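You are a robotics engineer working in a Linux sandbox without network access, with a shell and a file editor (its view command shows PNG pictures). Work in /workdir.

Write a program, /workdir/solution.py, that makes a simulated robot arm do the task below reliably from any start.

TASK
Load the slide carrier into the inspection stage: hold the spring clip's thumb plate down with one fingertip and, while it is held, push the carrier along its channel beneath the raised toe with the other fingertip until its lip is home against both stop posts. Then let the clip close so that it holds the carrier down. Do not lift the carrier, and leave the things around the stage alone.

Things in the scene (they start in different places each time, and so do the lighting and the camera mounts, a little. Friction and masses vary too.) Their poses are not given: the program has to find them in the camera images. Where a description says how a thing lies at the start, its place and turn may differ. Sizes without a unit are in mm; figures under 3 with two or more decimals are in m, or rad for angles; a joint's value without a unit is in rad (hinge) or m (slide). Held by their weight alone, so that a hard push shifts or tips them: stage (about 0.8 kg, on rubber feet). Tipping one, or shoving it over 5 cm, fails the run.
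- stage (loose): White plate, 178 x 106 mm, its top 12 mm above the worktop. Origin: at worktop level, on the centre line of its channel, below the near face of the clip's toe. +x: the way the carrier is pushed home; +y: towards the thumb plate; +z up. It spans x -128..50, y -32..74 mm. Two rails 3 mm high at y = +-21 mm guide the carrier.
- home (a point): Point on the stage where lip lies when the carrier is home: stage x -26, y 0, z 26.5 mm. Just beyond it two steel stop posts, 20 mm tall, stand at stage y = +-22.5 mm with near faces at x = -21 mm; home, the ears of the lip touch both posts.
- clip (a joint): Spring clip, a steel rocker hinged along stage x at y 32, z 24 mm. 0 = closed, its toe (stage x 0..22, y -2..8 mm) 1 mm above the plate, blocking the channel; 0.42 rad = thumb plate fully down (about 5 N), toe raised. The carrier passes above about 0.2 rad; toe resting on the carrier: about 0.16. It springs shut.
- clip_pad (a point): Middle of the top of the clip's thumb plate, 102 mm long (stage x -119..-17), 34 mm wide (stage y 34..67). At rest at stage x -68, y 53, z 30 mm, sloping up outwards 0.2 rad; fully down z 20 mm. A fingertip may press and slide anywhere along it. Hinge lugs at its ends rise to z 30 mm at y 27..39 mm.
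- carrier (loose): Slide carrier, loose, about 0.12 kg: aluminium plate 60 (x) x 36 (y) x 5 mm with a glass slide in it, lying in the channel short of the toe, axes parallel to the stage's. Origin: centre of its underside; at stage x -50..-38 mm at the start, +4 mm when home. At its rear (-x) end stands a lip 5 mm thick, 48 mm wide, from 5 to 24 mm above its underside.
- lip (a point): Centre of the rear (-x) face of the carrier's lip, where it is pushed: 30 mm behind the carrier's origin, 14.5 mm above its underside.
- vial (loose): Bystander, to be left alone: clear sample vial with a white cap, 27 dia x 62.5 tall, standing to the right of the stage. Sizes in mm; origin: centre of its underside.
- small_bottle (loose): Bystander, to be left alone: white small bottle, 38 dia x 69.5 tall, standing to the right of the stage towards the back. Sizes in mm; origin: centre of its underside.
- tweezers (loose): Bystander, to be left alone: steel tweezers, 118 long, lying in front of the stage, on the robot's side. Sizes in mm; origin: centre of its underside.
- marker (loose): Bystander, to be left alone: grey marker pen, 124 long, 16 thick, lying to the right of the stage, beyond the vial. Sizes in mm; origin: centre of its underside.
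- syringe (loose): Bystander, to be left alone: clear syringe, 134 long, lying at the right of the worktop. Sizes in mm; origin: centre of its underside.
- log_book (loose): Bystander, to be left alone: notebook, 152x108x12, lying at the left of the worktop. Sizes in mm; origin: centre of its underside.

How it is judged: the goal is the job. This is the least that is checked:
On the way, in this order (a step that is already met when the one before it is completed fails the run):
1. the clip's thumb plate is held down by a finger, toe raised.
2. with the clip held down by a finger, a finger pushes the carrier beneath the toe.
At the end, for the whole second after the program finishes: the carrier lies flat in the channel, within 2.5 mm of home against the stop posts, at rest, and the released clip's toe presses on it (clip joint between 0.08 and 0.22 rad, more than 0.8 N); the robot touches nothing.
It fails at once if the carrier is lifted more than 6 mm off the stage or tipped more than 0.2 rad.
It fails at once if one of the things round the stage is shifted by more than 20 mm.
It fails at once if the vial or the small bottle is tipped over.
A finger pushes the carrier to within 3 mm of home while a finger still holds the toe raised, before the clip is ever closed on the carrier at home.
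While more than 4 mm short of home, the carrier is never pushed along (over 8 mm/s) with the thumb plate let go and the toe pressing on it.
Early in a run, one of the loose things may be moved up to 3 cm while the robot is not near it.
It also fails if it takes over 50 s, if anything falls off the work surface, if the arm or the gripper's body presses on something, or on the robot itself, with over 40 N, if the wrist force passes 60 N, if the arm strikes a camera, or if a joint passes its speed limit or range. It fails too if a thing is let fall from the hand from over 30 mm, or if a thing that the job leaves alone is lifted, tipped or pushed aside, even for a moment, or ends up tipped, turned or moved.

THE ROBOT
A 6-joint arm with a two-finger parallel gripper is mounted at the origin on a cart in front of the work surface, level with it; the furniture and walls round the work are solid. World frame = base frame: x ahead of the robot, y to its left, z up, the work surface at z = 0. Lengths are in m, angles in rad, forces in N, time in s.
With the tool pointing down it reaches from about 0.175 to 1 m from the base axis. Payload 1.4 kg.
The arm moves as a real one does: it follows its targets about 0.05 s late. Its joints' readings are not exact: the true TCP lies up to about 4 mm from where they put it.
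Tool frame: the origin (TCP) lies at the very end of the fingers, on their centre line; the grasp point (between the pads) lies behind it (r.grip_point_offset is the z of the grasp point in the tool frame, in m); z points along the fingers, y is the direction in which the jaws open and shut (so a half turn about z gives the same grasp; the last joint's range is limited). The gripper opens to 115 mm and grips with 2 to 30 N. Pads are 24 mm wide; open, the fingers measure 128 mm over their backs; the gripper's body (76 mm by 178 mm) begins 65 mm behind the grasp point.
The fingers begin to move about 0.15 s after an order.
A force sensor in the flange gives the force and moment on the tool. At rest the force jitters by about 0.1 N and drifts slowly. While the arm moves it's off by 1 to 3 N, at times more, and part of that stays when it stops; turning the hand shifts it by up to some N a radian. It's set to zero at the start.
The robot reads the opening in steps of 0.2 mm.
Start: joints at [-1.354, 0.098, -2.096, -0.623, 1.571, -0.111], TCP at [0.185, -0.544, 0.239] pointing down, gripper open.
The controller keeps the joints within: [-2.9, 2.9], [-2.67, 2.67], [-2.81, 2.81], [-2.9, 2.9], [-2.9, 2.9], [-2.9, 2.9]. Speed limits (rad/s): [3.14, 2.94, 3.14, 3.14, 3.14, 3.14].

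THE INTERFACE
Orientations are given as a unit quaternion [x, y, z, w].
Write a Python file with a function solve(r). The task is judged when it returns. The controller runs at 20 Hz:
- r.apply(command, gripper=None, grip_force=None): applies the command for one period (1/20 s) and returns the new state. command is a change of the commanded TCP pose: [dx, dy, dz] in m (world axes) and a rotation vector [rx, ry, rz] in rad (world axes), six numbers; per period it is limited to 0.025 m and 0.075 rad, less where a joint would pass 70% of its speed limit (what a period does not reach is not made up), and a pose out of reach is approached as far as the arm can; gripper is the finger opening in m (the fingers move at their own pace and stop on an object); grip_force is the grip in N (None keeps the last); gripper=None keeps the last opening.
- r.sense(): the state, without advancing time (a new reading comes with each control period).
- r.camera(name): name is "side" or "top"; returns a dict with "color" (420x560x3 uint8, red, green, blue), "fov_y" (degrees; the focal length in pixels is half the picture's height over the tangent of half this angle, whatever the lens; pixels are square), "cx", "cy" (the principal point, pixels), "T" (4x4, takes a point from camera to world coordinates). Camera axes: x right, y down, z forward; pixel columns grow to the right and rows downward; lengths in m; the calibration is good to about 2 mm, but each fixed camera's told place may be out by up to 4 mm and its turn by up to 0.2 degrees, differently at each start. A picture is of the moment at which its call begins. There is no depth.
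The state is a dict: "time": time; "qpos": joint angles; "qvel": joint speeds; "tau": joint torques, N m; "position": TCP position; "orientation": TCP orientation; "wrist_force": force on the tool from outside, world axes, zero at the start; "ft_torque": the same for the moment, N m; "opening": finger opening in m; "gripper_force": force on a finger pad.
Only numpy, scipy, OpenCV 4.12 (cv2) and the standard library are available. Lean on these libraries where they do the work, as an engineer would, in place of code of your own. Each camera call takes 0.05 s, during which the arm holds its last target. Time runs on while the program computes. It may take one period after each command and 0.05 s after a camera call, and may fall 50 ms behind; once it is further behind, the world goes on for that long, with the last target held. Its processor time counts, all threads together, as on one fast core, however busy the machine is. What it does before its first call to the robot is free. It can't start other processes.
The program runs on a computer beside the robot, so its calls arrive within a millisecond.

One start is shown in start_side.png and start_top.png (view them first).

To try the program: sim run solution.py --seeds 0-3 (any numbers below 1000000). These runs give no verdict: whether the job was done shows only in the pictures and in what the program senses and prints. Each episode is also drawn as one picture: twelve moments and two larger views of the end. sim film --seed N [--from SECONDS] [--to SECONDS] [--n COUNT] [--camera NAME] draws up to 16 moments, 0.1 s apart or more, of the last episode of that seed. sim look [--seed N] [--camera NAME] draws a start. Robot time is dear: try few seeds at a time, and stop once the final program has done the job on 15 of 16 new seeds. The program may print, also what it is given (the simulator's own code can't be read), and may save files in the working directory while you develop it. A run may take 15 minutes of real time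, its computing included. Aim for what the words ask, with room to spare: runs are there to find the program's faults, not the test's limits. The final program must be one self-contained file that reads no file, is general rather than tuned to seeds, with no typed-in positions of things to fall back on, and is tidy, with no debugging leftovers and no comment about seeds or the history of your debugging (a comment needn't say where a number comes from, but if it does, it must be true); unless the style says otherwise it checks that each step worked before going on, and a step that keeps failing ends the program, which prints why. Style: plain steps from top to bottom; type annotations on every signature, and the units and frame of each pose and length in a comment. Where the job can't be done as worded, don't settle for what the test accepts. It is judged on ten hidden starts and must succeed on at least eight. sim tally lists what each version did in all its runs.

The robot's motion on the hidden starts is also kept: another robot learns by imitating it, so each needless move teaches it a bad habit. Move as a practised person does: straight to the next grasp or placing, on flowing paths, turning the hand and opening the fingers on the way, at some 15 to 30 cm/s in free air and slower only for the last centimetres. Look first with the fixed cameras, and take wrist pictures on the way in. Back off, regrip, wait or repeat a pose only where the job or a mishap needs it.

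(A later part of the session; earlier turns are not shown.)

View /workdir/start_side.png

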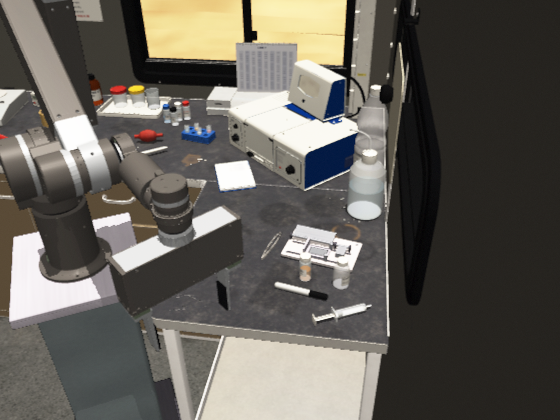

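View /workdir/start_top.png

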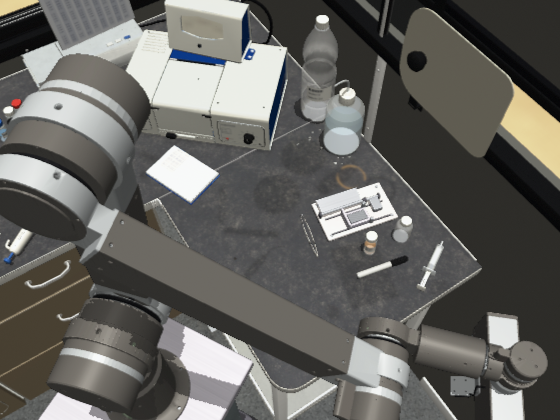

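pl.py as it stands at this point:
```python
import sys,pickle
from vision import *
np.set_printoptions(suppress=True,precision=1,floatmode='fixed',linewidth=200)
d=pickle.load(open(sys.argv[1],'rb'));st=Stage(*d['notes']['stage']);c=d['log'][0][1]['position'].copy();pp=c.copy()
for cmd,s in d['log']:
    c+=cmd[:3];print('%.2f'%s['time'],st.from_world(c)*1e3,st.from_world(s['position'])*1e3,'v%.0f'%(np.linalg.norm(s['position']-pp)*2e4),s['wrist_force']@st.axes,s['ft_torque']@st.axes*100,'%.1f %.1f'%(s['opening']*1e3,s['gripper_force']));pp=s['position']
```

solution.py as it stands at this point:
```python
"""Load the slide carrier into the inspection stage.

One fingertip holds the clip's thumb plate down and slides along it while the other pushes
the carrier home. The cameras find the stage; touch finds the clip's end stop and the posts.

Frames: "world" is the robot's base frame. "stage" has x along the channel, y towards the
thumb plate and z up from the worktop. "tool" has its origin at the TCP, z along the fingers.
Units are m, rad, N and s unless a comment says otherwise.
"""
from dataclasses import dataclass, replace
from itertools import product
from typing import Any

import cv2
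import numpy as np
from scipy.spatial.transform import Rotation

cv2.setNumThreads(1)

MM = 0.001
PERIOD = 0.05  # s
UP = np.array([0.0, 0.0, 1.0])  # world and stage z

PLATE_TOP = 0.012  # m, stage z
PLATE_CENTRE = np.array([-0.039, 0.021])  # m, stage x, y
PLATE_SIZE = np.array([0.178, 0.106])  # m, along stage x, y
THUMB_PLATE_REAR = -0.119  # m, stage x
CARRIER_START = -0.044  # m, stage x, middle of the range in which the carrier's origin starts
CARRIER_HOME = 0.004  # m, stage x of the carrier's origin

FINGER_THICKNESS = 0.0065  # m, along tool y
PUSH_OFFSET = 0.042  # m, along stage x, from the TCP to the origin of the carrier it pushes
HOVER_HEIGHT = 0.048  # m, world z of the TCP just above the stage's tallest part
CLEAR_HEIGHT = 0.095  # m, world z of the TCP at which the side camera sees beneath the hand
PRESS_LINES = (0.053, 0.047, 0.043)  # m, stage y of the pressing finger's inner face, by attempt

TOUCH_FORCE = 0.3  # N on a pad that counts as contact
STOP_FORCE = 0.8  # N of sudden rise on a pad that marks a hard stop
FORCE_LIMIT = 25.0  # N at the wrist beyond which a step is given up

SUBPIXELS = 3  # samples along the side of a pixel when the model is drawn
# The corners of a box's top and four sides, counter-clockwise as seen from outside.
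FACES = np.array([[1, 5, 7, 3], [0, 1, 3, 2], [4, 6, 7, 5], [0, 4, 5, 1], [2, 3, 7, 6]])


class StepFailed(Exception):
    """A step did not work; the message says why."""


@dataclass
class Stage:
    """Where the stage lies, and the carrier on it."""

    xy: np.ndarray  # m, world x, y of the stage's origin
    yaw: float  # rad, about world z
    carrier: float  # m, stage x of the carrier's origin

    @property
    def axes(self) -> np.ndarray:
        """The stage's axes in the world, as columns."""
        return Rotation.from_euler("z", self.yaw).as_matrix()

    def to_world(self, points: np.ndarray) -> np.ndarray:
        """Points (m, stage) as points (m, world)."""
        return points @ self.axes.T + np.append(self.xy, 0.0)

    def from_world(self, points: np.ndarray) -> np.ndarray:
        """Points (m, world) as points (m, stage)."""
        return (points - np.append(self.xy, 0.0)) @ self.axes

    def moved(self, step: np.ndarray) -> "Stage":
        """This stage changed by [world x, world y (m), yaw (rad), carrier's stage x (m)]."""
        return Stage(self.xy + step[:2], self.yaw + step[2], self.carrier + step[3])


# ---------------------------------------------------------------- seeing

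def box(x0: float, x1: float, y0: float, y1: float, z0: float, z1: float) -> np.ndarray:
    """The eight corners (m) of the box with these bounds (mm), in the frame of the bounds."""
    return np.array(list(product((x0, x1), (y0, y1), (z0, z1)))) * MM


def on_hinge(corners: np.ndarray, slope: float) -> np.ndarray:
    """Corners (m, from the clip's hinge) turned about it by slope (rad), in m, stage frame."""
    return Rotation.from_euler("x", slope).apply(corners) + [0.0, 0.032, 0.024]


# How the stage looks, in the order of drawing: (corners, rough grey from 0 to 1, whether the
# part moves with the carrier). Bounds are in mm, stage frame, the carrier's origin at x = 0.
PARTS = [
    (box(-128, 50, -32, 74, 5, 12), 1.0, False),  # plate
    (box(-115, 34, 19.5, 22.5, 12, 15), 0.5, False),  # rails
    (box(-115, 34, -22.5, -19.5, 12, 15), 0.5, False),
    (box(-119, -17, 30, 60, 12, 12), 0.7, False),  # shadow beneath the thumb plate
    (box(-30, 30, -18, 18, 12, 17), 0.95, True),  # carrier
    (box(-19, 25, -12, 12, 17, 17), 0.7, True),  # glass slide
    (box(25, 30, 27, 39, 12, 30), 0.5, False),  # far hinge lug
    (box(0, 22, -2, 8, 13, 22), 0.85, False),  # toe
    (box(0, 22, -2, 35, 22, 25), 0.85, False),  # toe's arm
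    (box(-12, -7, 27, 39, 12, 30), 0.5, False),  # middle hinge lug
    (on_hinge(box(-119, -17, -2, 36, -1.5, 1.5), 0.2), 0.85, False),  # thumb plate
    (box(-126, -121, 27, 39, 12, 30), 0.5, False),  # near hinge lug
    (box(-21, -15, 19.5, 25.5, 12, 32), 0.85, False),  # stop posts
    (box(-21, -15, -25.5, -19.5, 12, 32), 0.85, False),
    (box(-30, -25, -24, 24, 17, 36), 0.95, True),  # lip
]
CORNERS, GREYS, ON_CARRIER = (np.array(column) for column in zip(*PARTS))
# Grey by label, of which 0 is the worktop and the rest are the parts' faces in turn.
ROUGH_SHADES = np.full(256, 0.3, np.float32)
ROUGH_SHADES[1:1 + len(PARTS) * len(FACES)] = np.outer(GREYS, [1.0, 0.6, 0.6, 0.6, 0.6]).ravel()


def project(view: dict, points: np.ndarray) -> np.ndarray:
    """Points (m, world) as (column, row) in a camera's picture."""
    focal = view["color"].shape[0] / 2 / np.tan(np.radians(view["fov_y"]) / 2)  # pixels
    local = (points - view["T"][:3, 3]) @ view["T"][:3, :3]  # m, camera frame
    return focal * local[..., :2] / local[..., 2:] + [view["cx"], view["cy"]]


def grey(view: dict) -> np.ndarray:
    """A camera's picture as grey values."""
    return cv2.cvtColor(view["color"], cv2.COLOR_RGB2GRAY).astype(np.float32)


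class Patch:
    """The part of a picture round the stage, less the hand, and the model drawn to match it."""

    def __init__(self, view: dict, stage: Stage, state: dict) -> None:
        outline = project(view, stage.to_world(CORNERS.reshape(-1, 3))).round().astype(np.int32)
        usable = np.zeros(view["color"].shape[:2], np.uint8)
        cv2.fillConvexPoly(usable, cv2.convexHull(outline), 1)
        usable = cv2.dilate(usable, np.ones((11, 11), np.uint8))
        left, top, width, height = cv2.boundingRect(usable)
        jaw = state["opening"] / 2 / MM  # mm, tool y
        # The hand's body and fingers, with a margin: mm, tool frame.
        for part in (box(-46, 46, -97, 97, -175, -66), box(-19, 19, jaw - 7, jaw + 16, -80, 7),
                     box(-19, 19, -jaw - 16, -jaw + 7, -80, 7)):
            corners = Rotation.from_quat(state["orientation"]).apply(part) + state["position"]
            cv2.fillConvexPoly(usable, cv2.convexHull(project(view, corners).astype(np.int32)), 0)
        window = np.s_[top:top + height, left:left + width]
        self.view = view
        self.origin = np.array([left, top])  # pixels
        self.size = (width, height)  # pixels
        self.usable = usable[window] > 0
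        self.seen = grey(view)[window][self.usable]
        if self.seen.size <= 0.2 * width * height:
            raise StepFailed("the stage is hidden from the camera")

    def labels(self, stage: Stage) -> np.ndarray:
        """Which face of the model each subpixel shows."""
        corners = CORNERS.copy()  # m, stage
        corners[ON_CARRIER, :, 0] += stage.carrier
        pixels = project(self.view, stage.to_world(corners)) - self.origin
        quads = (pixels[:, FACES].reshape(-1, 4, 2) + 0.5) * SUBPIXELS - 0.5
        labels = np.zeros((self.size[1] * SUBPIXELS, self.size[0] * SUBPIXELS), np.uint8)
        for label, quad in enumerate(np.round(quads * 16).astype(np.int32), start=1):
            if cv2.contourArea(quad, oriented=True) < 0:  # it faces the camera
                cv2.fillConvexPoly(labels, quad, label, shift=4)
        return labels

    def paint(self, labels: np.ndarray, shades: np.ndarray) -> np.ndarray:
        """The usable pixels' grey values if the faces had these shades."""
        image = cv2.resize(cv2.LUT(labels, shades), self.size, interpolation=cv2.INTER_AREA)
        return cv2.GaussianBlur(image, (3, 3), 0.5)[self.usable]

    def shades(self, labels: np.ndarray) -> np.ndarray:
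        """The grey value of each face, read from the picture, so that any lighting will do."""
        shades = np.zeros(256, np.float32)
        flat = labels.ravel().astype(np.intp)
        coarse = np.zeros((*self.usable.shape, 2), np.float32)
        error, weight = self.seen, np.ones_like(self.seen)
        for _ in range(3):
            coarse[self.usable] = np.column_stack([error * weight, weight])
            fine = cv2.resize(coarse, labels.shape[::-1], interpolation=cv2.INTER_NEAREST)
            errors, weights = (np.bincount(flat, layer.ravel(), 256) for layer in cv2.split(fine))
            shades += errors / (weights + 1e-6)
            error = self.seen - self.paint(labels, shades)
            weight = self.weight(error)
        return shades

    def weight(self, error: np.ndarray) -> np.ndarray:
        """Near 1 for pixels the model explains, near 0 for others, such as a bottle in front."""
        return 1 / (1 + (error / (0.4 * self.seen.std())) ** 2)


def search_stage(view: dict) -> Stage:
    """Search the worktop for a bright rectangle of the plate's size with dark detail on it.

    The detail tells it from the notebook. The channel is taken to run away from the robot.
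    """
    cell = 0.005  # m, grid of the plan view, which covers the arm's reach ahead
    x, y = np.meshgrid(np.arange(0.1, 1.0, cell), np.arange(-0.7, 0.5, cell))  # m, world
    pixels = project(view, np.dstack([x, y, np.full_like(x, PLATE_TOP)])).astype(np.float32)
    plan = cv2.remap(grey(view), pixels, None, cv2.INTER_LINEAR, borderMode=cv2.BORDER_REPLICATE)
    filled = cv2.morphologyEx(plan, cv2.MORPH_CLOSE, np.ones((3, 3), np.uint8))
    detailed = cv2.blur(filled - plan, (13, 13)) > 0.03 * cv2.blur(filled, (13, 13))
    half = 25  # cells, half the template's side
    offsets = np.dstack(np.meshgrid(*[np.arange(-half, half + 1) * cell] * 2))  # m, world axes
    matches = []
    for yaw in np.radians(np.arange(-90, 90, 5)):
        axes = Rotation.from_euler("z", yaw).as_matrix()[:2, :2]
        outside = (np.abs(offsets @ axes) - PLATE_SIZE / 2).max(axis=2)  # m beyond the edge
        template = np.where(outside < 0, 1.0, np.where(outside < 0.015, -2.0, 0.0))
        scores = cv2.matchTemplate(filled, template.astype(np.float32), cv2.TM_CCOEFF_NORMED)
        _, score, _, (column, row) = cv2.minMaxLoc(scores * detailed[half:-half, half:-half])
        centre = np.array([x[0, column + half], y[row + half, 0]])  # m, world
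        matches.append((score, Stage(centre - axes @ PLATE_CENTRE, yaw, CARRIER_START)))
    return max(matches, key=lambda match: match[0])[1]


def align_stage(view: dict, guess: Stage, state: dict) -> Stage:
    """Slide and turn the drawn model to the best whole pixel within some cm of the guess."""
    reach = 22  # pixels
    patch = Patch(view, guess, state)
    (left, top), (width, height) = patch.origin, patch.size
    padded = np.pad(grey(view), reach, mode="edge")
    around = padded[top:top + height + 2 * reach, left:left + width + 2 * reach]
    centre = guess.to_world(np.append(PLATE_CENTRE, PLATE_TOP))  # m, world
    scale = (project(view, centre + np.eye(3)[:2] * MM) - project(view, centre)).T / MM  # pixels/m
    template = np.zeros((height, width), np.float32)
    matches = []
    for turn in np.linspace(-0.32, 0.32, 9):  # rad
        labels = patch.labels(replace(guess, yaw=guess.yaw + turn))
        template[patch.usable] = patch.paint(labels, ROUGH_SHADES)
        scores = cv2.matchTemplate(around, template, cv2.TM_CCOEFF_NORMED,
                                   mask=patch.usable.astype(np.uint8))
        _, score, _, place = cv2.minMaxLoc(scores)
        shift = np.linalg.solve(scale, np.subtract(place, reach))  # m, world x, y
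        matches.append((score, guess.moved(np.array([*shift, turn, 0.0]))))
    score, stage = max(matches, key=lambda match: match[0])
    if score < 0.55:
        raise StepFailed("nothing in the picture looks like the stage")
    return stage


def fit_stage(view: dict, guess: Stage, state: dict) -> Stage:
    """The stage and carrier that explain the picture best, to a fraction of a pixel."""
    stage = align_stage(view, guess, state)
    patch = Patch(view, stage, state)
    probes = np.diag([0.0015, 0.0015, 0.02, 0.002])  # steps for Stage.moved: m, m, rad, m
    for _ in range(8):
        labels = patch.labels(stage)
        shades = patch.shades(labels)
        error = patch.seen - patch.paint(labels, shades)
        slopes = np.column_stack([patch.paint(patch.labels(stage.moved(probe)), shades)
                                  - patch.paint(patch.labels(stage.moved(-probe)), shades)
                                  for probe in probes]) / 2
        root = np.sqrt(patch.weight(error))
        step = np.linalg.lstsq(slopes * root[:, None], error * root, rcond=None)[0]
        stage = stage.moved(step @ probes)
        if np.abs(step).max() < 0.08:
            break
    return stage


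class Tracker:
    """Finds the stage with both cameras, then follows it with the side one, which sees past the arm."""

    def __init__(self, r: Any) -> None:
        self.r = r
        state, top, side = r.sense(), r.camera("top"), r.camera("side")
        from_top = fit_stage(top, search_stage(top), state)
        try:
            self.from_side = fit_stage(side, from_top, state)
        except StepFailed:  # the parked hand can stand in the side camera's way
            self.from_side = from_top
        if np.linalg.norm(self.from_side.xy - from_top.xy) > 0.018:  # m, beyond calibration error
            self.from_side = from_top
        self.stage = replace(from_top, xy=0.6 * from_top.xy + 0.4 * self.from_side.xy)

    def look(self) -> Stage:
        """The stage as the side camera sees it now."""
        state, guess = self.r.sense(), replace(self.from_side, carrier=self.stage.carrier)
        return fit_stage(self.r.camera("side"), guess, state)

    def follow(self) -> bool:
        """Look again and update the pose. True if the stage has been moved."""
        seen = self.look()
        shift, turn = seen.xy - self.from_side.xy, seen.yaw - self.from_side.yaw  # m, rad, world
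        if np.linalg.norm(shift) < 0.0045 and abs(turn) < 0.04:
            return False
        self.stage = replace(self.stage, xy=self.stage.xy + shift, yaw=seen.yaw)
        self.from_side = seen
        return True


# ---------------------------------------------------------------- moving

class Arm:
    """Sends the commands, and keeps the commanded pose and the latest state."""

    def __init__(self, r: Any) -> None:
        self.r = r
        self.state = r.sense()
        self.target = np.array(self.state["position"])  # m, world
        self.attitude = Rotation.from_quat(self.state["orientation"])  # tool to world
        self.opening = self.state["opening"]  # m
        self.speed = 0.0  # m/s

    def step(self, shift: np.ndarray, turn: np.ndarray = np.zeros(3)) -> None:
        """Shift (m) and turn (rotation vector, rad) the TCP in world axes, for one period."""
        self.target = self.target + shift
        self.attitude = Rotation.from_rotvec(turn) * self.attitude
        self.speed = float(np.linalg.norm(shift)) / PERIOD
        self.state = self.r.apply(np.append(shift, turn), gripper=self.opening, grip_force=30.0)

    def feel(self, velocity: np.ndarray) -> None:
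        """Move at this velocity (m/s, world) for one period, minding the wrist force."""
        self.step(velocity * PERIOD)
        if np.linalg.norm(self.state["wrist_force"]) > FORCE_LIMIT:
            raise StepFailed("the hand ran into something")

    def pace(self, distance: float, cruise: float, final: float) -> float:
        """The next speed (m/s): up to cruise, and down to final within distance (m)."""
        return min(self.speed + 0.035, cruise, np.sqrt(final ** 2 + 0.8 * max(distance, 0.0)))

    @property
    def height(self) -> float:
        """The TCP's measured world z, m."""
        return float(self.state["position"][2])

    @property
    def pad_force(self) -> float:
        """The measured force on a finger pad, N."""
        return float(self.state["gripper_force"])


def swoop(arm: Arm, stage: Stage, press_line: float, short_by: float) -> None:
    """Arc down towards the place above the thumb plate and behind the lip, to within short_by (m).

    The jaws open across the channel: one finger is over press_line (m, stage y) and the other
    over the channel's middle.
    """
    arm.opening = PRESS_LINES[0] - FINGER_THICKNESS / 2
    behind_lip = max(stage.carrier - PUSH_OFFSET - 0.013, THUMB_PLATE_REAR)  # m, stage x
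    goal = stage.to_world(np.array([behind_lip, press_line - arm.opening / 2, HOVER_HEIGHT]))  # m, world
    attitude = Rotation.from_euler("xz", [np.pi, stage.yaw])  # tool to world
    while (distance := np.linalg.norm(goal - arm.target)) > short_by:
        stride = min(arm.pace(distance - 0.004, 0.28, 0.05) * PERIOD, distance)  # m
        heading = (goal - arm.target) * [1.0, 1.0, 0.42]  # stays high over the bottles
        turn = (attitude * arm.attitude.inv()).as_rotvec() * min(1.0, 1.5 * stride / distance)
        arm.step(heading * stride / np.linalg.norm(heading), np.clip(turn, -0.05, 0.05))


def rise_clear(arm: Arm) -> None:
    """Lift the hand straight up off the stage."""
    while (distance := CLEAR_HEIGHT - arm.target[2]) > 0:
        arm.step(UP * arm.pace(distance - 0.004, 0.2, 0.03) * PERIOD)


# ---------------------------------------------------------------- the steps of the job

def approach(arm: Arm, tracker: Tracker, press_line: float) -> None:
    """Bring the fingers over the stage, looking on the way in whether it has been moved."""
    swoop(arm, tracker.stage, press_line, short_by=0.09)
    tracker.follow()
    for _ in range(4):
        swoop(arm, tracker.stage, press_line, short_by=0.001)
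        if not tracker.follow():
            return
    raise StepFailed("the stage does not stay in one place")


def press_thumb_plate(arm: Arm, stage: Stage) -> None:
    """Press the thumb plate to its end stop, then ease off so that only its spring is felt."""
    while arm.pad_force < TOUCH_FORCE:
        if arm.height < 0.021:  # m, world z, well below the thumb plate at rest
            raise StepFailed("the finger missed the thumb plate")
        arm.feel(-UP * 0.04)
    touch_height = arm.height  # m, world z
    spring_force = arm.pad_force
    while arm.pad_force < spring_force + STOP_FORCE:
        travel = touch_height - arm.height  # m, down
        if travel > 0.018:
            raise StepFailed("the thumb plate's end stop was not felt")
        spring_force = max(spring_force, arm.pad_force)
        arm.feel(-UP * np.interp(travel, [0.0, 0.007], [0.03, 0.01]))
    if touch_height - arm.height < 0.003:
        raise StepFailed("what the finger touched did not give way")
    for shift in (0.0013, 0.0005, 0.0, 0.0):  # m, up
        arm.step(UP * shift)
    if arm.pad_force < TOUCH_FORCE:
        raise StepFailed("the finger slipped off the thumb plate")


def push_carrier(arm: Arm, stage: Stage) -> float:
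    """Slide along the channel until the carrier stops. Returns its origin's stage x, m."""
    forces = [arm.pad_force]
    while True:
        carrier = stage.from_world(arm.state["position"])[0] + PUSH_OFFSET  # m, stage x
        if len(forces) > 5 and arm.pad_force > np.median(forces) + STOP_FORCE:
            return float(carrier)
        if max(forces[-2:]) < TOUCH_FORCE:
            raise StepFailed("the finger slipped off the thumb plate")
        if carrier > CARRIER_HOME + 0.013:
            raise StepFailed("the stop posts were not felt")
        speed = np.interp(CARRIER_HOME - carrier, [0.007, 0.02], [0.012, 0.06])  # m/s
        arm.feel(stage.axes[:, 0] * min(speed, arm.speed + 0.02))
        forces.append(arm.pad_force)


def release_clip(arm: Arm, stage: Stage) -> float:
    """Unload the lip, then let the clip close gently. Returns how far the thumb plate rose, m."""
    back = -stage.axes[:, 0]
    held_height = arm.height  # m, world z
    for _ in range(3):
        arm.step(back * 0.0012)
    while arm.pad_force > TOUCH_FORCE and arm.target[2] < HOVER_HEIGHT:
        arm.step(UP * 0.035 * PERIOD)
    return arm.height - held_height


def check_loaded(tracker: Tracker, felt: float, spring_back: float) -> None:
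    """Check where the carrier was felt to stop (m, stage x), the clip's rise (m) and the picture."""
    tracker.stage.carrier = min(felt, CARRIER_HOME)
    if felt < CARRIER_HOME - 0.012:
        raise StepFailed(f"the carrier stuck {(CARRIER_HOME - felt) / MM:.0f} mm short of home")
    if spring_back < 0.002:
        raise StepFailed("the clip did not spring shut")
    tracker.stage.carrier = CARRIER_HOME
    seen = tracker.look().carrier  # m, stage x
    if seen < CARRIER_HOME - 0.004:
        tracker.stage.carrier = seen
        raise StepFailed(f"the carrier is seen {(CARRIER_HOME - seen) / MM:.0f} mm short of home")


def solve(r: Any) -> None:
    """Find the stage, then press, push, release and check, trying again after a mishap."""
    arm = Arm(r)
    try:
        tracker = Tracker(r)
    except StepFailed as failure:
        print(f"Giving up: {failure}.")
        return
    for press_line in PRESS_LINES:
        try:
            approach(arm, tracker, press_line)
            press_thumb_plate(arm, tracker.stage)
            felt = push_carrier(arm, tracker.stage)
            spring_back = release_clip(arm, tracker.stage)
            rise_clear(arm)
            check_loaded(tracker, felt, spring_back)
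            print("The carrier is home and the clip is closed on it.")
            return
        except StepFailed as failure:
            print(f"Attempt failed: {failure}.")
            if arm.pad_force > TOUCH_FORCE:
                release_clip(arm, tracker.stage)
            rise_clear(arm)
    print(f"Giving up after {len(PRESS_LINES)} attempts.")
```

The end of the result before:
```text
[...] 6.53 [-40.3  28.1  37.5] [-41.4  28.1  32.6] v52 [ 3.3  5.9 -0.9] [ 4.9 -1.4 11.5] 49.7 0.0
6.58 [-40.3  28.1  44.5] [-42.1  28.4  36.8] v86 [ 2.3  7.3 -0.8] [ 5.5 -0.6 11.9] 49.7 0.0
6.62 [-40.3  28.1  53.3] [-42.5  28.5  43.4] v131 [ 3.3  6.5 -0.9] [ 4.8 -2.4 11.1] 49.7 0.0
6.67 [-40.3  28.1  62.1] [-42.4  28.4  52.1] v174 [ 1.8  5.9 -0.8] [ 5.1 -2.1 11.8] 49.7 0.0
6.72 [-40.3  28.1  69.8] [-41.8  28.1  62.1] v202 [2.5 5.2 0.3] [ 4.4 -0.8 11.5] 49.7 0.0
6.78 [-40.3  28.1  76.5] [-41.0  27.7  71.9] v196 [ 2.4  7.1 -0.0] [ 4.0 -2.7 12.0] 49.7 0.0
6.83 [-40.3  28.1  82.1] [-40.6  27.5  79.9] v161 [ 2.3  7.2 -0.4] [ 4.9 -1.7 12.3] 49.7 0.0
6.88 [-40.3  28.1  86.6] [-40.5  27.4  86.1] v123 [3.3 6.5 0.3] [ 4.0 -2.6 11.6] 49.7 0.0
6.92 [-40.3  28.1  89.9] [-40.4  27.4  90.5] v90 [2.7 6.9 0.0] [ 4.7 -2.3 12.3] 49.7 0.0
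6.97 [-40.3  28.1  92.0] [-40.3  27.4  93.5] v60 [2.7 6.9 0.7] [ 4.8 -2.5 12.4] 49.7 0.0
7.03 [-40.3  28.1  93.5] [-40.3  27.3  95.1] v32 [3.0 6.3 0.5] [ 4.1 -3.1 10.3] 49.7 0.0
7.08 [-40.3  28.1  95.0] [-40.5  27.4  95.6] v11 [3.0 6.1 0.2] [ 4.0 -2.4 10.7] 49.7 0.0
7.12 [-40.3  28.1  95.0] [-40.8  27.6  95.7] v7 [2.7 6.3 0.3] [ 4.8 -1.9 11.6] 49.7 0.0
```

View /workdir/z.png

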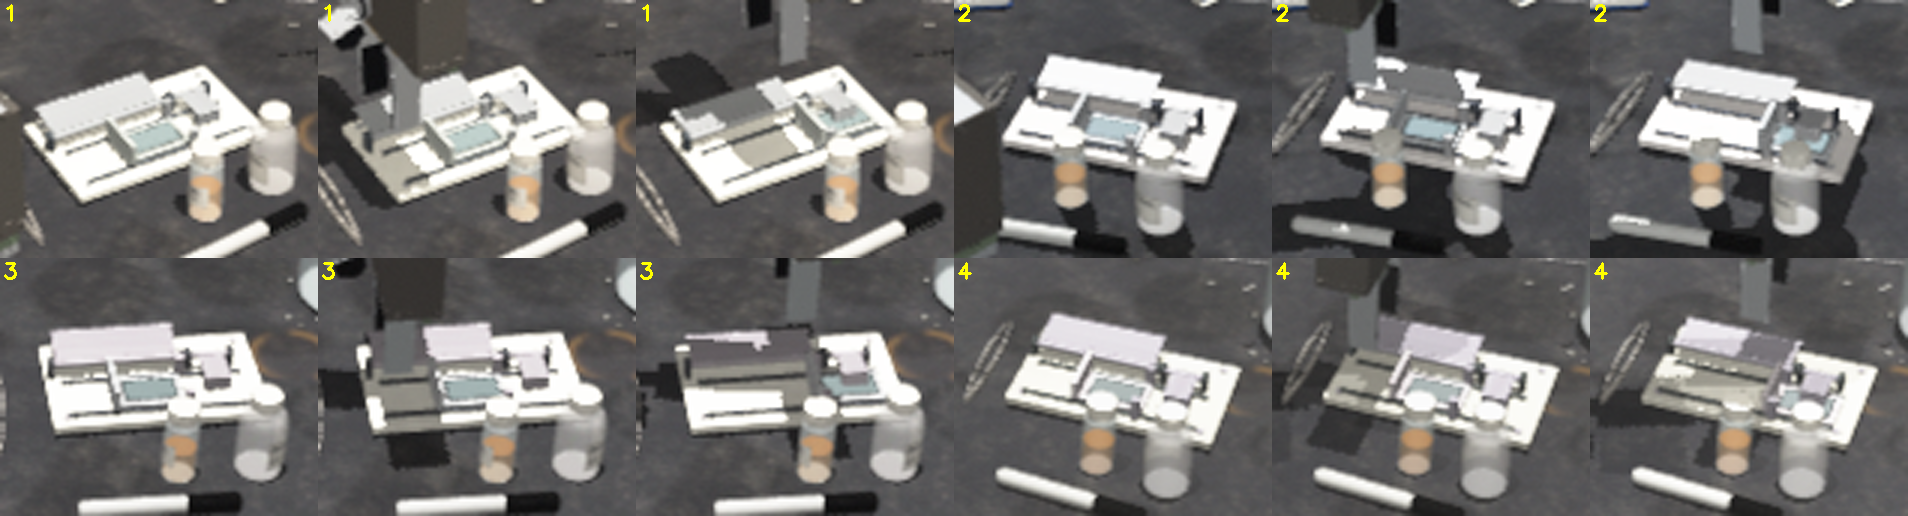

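```bash
cd /workdir; python3 pl.py runs/10486067.pkl | awk '$1>4.1 && $1<4.8'; python3 - <<'E'
s=open('solution.py').read()
def rep(a,b):
    global s
    assert s.count(a)==1,a
    s=s.replace(a,b)
rep('''PRESS_LINES = (0.053, 0.047, 0.043)  # m, stage y of the pressing finger's inner face, by attempt
''','''PRESS_LINE = 0.053  # m, stage y of the pressing finger's inner face
OPENING = PRESS_LINE - FINGER_THICKNESS / 2  # m, puts the other finger in the channel's middle
ATTEMPTS = 3
''')
rep('''@dataclass
class Stage''','''class OffThumbPlate(StepFailed):
    """The pressing finger missed the thumb plate or slipped off it."""


@dataclass
class Stage''')
rep('stage: Stage, press_line: float, short_by','stage: Stage, inset: float, short_by')
rep('''    The jaws open across the channel: one finger is over press_line (m, stage y) and the other
    over the channel's middle.
    """
    arm.opening = PRESS_LINES[0] - FINGER_THICKNESS / 2
''','''    The jaws turn to open across the channel. inset (m) shifts the hand along stage -y.
    """
''')
rep('''    goal = stage.to_world(np.array([behind_lip, press_line - arm.opening / 2, HOVER_HEIGHT]))  # m, world
''','''    across = PRESS_LINE - OPENING / 2 - inset  # m, stage y
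    goal = stage.to_world(np.array([behind_lip, across, HOVER_HEIGHT]))  # m, world
''')
rep('''        self.opening = self.state["opening"]  # m
''','')
rep('gripper=self.opening','gripper=OPENING')
rep('tracker: Tracker, press_line: float)','tracker: Tracker, inset: float)')
rep('''    swoop(arm, tracker.stage, press_line, short_by=0.09)
    tracker.follow()
    for _ in range(4):
        swoop(arm, tracker.stage, press_line, short_by=0.001)
        if not tracker.follow():
''','''    swoop(arm, tracker.stage, inset, short_by=0.09)
    tracker.follow()
    for _ in range(6):
        swoop(arm, tracker.stage, inset, short_by=0.02)
        if not tracker.follow():
            swoop(arm, tracker.stage, inset, short_by=0.002)
''')
rep('0.28, 0.05) * PERIOD','0.28, 0.06) * PERIOD')
rep('raise StepFailed("the finger missed','raise OffThumbPlate("the finger missed')
s=s.replace('raise StepFailed("the finger slipped','raise OffThumbPlate("the finger slipped')
rep('arm.feel(-UP * 0.04)','arm.feel(-UP * np.interp(arm.height, [0.037, 0.05], [0.03, 0.06]))')
rep('''        if travel > 0.018:
''','''        if travel > 0.003 and arm.pad_force < TOUCH_FORCE:
            raise OffThumbPlate("the finger slipped off the thumb plate")
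        if travel > 0.018:
''')
rep('''        arm.step(UP * shift)
    if arm.pad_force < TOUCH_FORCE:
        raise OffThumbPlate("the finger slipped off the thumb plate")
''','''        arm.step(UP * shift)
''')
rep('(0.0013, 0.0005, 0.0, 0.0)','(0.0013, 0.0004, 0.0)')
rep('''        if len(forces) > 5 and arm.pad_force > np.median(forces) + STOP_FORCE:
''','''        # Meeting the lip gives a brief knock, so short of home only a lasting rise is a stop.
        force = forces[-1] if carrier > CARRIER_HOME - POSE_ERROR else min(forces[-2:])
        if force > np.median(forces) + STOP_FORCE:
''')
rep('carrier > CARRIER_HOME + 0.013','carrier > CARRIER_HOME + POSE_ERROR')
rep('felt < CARRIER_HOME - 0.012','felt < CARRIER_HOME - POSE_ERROR')
rep('PUSH_OFFSET - 0.013','PUSH_OFFSET - POSE_ERROR')
rep('ATTEMPTS = 3\n','POSE_ERROR = 0.013  # m, allowed between where the hand is thought to be on the stage and where it is\nATTEMPTS = 3\n')
rep('[0.012, 0.06])','[0.012, 0.055])')
rep('arm.speed + 0.02)','arm.speed + 0.008)')
rep('''    for press_line in PRESS_LINES:
''','''    inset = 0.0  # m, along stage -y, away from the thumb plate's free edge
    for _ in range(ATTEMPTS):
''')
rep('tracker, press_line)','tracker, inset)')
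rep('''            if arm.pad_force > TOUCH_FORCE:
                release''','''            if isinstance(failure, OffThumbPlate):
                inset += 0.01
            if arm.pad_force > TOUCH_FORCE:
                release''')
rep('len(PRESS_LINES)','ATTEMPTS')
open('solution.py','w').write(s)
E
cat solution.py wrap.py > dev.py; sim run dev.py --seeds 3,7,18,20,45,52 | tee o.txt | grep -v drawn; python3 summ.py o.txt
```

View /workdir/z.png

```text
4.11 [-103.7   28.1   20.5] [-103.5   27.5   21.1] v9 [-5.0  4.2  3.9] [93.9 59.8  7.6] 49.7 2.4
4.16 [-103.7   28.1   20.5] [-103.4   27.5   21.4] v5 [-5.7  4.5  3.7] [105.5  75.5  10.4] 49.7 2.4
4.21 [-102.7   28.1   20.5] [-103.4   27.5   21.4] v1 [-5.6  4.6  3.6] [103.7  67.1   8.9] 49.7 2.4
4.26 [-100.7   28.1   20.5] [-103.2   27.4   21.3] v6 [-6.8  3.9  3.9] [86.1 95.4 14.0] 49.7 2.5
4.31 [-97.7  28.1  20.5] [-101.9   27.1   21.2] v27 [-7.5  1.6  4.0] [ 53.4 104.3  14.6] 49.7 2.5
4.36 [-94.7  28.1  20.5] [-99.0  26.8  21.3] v57 [-7.2  0.1  4.1] [ 43.7 103.8  14.9] 49.7 2.5
4.41 [-91.7  28.1  20.5] [-95.4  26.5  21.6] v74 [-7.4  1.3  4.0] [ 41.7 102.9  13.3] 49.7 2.5
4.46 [-88.7  28.1  20.5] [-91.8  26.3  21.7] v73 [-10.2   1.1   6.0] [ 44.1 153.2   3.5] 49.7 4.1
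4.51 [-89.9  28.1  20.5] [-88.7  26.1  21.9] v60 [-6.7  1.4  4.2] [43.6 97.9 14.1] 49.7 2.5
4.56 [-91.1  28.1  20.5] [-88.1  26.0  22.0] v13 [-5.0  1.1  3.6] [42.4 54.3  6.7] 49.7 2.5
4.61 [-92.3  28.1  20.5] [-88.3  26.1  22.4] v11 [ 2.4 -0.2  4.2] [ 14.6 -75.3 -12.8] 49.7 2.3
4.66 [-92.3  28.1  22.2] [-89.0  26.3  23.0] v19 [ 2.6 -0.0  3.7] [ 11.0 -84.3 -13.4] 49.7 2.2
4.71 [-92.3  28.1  24.0] [-90.3  26.6  23.8] v30 [ 2.4 -0.1  2.8] [  6.3 -76.0 -12.7] 49.7 2.0
4.76 [-92.3  28.1  25.7] [-91.2  26.8  25.3] v35 [ 1.4 -0.2  1.8] [  1.5 -64.4 -10.9] 49.7 1.7
seed 3: ran (15.11 s, 0.26 s of it while the program computed)
  peaks (forces smoothed over 0.04 s; joint_speed as a share of its limit): {'wrist_N': 16.97, 'joint_speed': 0.2}
  printed:
    Attempt failed: the carrier stuck 45 mm short of home.
    Attempt failed: the carrier stuck 31 mm short of home.
    The carrier is home and the clip is closed on it.
    log runs/10486067.pkl
seed 7: ran (9.13 s, 0.13 s of it while the program computed)
  peaks (forces smoothed over 0.04 s; joint_speed as a share of its limit): {'wrist_N': 12.09, 'joint_speed': 0.25}
  printed:
    The carrier is home and the clip is closed on it.
    log runs/10303955.pkl
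seed 18: ran (9.49 s, 0.19 s of it while the program computed)
  peaks (forces smoothed over 0.04 s; joint_speed as a share of its limit): {'wrist_N': 11.74, 'joint_speed': 0.25}
  printed:
    The carrier is home and the clip is closed on it.
    log runs/13533454.pkl
seed 20: ran (12.27 s, 0.22 s of it while the program computed)
  peaks (forces smoothed over 0.04 s; joint_speed as a share of its limit): {'wrist_N': 13.33, 'joint_speed': 0.19}
  printed:
    Attempt failed: the carrier stuck 59 mm short of home.
    The carrier is home and the clip is closed on it.
    log runs/09931557.pkl
seed 45: ran (8.38 s, 0.18 s of it while the program computed)
  peaks (forces smoothed over 0.04 s; joint_speed as a share of its limit): {'wrist_N': 11.72, 'joint_speed': 0.21}
  printed:
    The carrier is home and the clip is closed on it.
    log runs/11675187.pkl
seed 52: ran (14.82 s, 0.23 s of it while the program computed)
  peaks (forces smoothed over 0.04 s; joint_speed as a share of its limit): {'wrist_N': 47.05, 'joint_speed': 0.2}
  printed:
    Attempt failed: the hand ran into something.
    Attempt failed: the hand ran into something.
    Attempt failed: the carrier stuck 55 mm short of home.
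    Giving up after 3 attempts.
    log runs/11612177.pkl
6 run
3 touch z 30.8 stop z 20.8 slide z 21.1..27.5 pad 0.4..5.8 release z 25.4 endx -36.6 padpeak 5.8/6.2
     | 0.0s -0.8 0.8 -0.0° c-32.2 | 0.1s 0.9 -1.2 -0.0° c-37.2 | 2.1s 2.0 -0.6 -0.0° c-29.5 | 2.5s 1.4 -0.7 -0.5° c-29.7 | 5.8s 0.9 -0.8 -0.2° c-33.8 | 6.1s 1.4 -0.7 -0.3° c-33.5 | 9.4s 2.8 -1.3 -0.5° c-27.5 | 9.7s 2.9 -1.1 -0.5° c-27.2 | 13.7s 3.7 -1.9 -0.7° c2.8
7 touch z 32.3 stop z 20.1 slide z 20.6..20.7 pad 2.0..2.1 release z 26.1 endx -35.6 padpeak 6.4/3.6
     | 0.0s 1.0 1.3 -0.0° c-46.7 | 0.1s -1.8 -1.6 0.2° c-47.2 | 2.5s -2.2 -0.9 -0.6° c-46.1 | 2.9s -1.5 -1.2 0.0° c-46.8 | 7.8s -1.4 -1.9 0.2° c3.2
18 touch z 32.1 stop z 19.5 slide z 20.4..20.5 pad 1.9..2.7 release z 26.0 endx -32.7 padpeak 5.7/4.6
     | 0.0s 1.7 -1.2 -0.0° c-37.8 | 0.1s -0.2 1.4 0.2° c-38.7 | 2.7s -0.7 1.9 -0.3° c-37.8 | 3.1s 0.7 1.9 0.5° c-37.4 | 8.1s -1.1 1.1 -0.1° c2.8
20 touch z 31.1 stop z 25.6 slide z 21.2..21.3 pad 2.7..3.0 release z 27.3 endx -34.1 padpeak 7.0/5.0
     | 0.0s -0.8 0.6 0.0° c-50.6 | 0.1s 1.0 -1.1 -0.1° c-44.9 | 2.2s 1.0 -1.1 -0.2° c-45.0 | 2.6s 1.0 -1.1 -0.2° c-45.0 | 5.6s 4.2 -2.6 -0.6° c-48.8 | 5.9s 4.2 -2.6 -0.6° c-49.8 | 10.9s 4.7 -3.2 -0.6° c4.0
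45 touch z 30.8 stop z 19.9 slide z 20.8..20.9 pad 2.1..2.2 release z 26.4 endx -38.8 padpeak 6.5/4.2
     | 0.0s 2.8 -4.2 0.0° c-43.2 | 0.1s -5.4 6.2 0.0° c-43.5 | 2.1s -5.4 6.2 -0.0° c-43.5 | 2.5s -5.4 6.2 -0.0° c-43.4 | 7.0s -5.2 6.1 0.1° c4.8
Traceback (most recent call last):
  File "/workdir/summ.py", line 8, in <module>
    print(seed,'touch z %.1f stop z %.1f slide z %.1f..%.1f pad %.1f..%.1f release z %.1f endx %.1f padpeak %.1f/%.1f'%(P[a,2],P[j,2],P[mid,2].min(),P[mid,2].max(),G[mid].min(),G[mid].max(),P[b,2],P[c,0].max(),G[pr].max(),G[mid[-1]:].max()))
                                                                                                                                      ~~~~~~~~~~~~^^
ValueError: zero-size array to reduction operation minimum which has no identity
```

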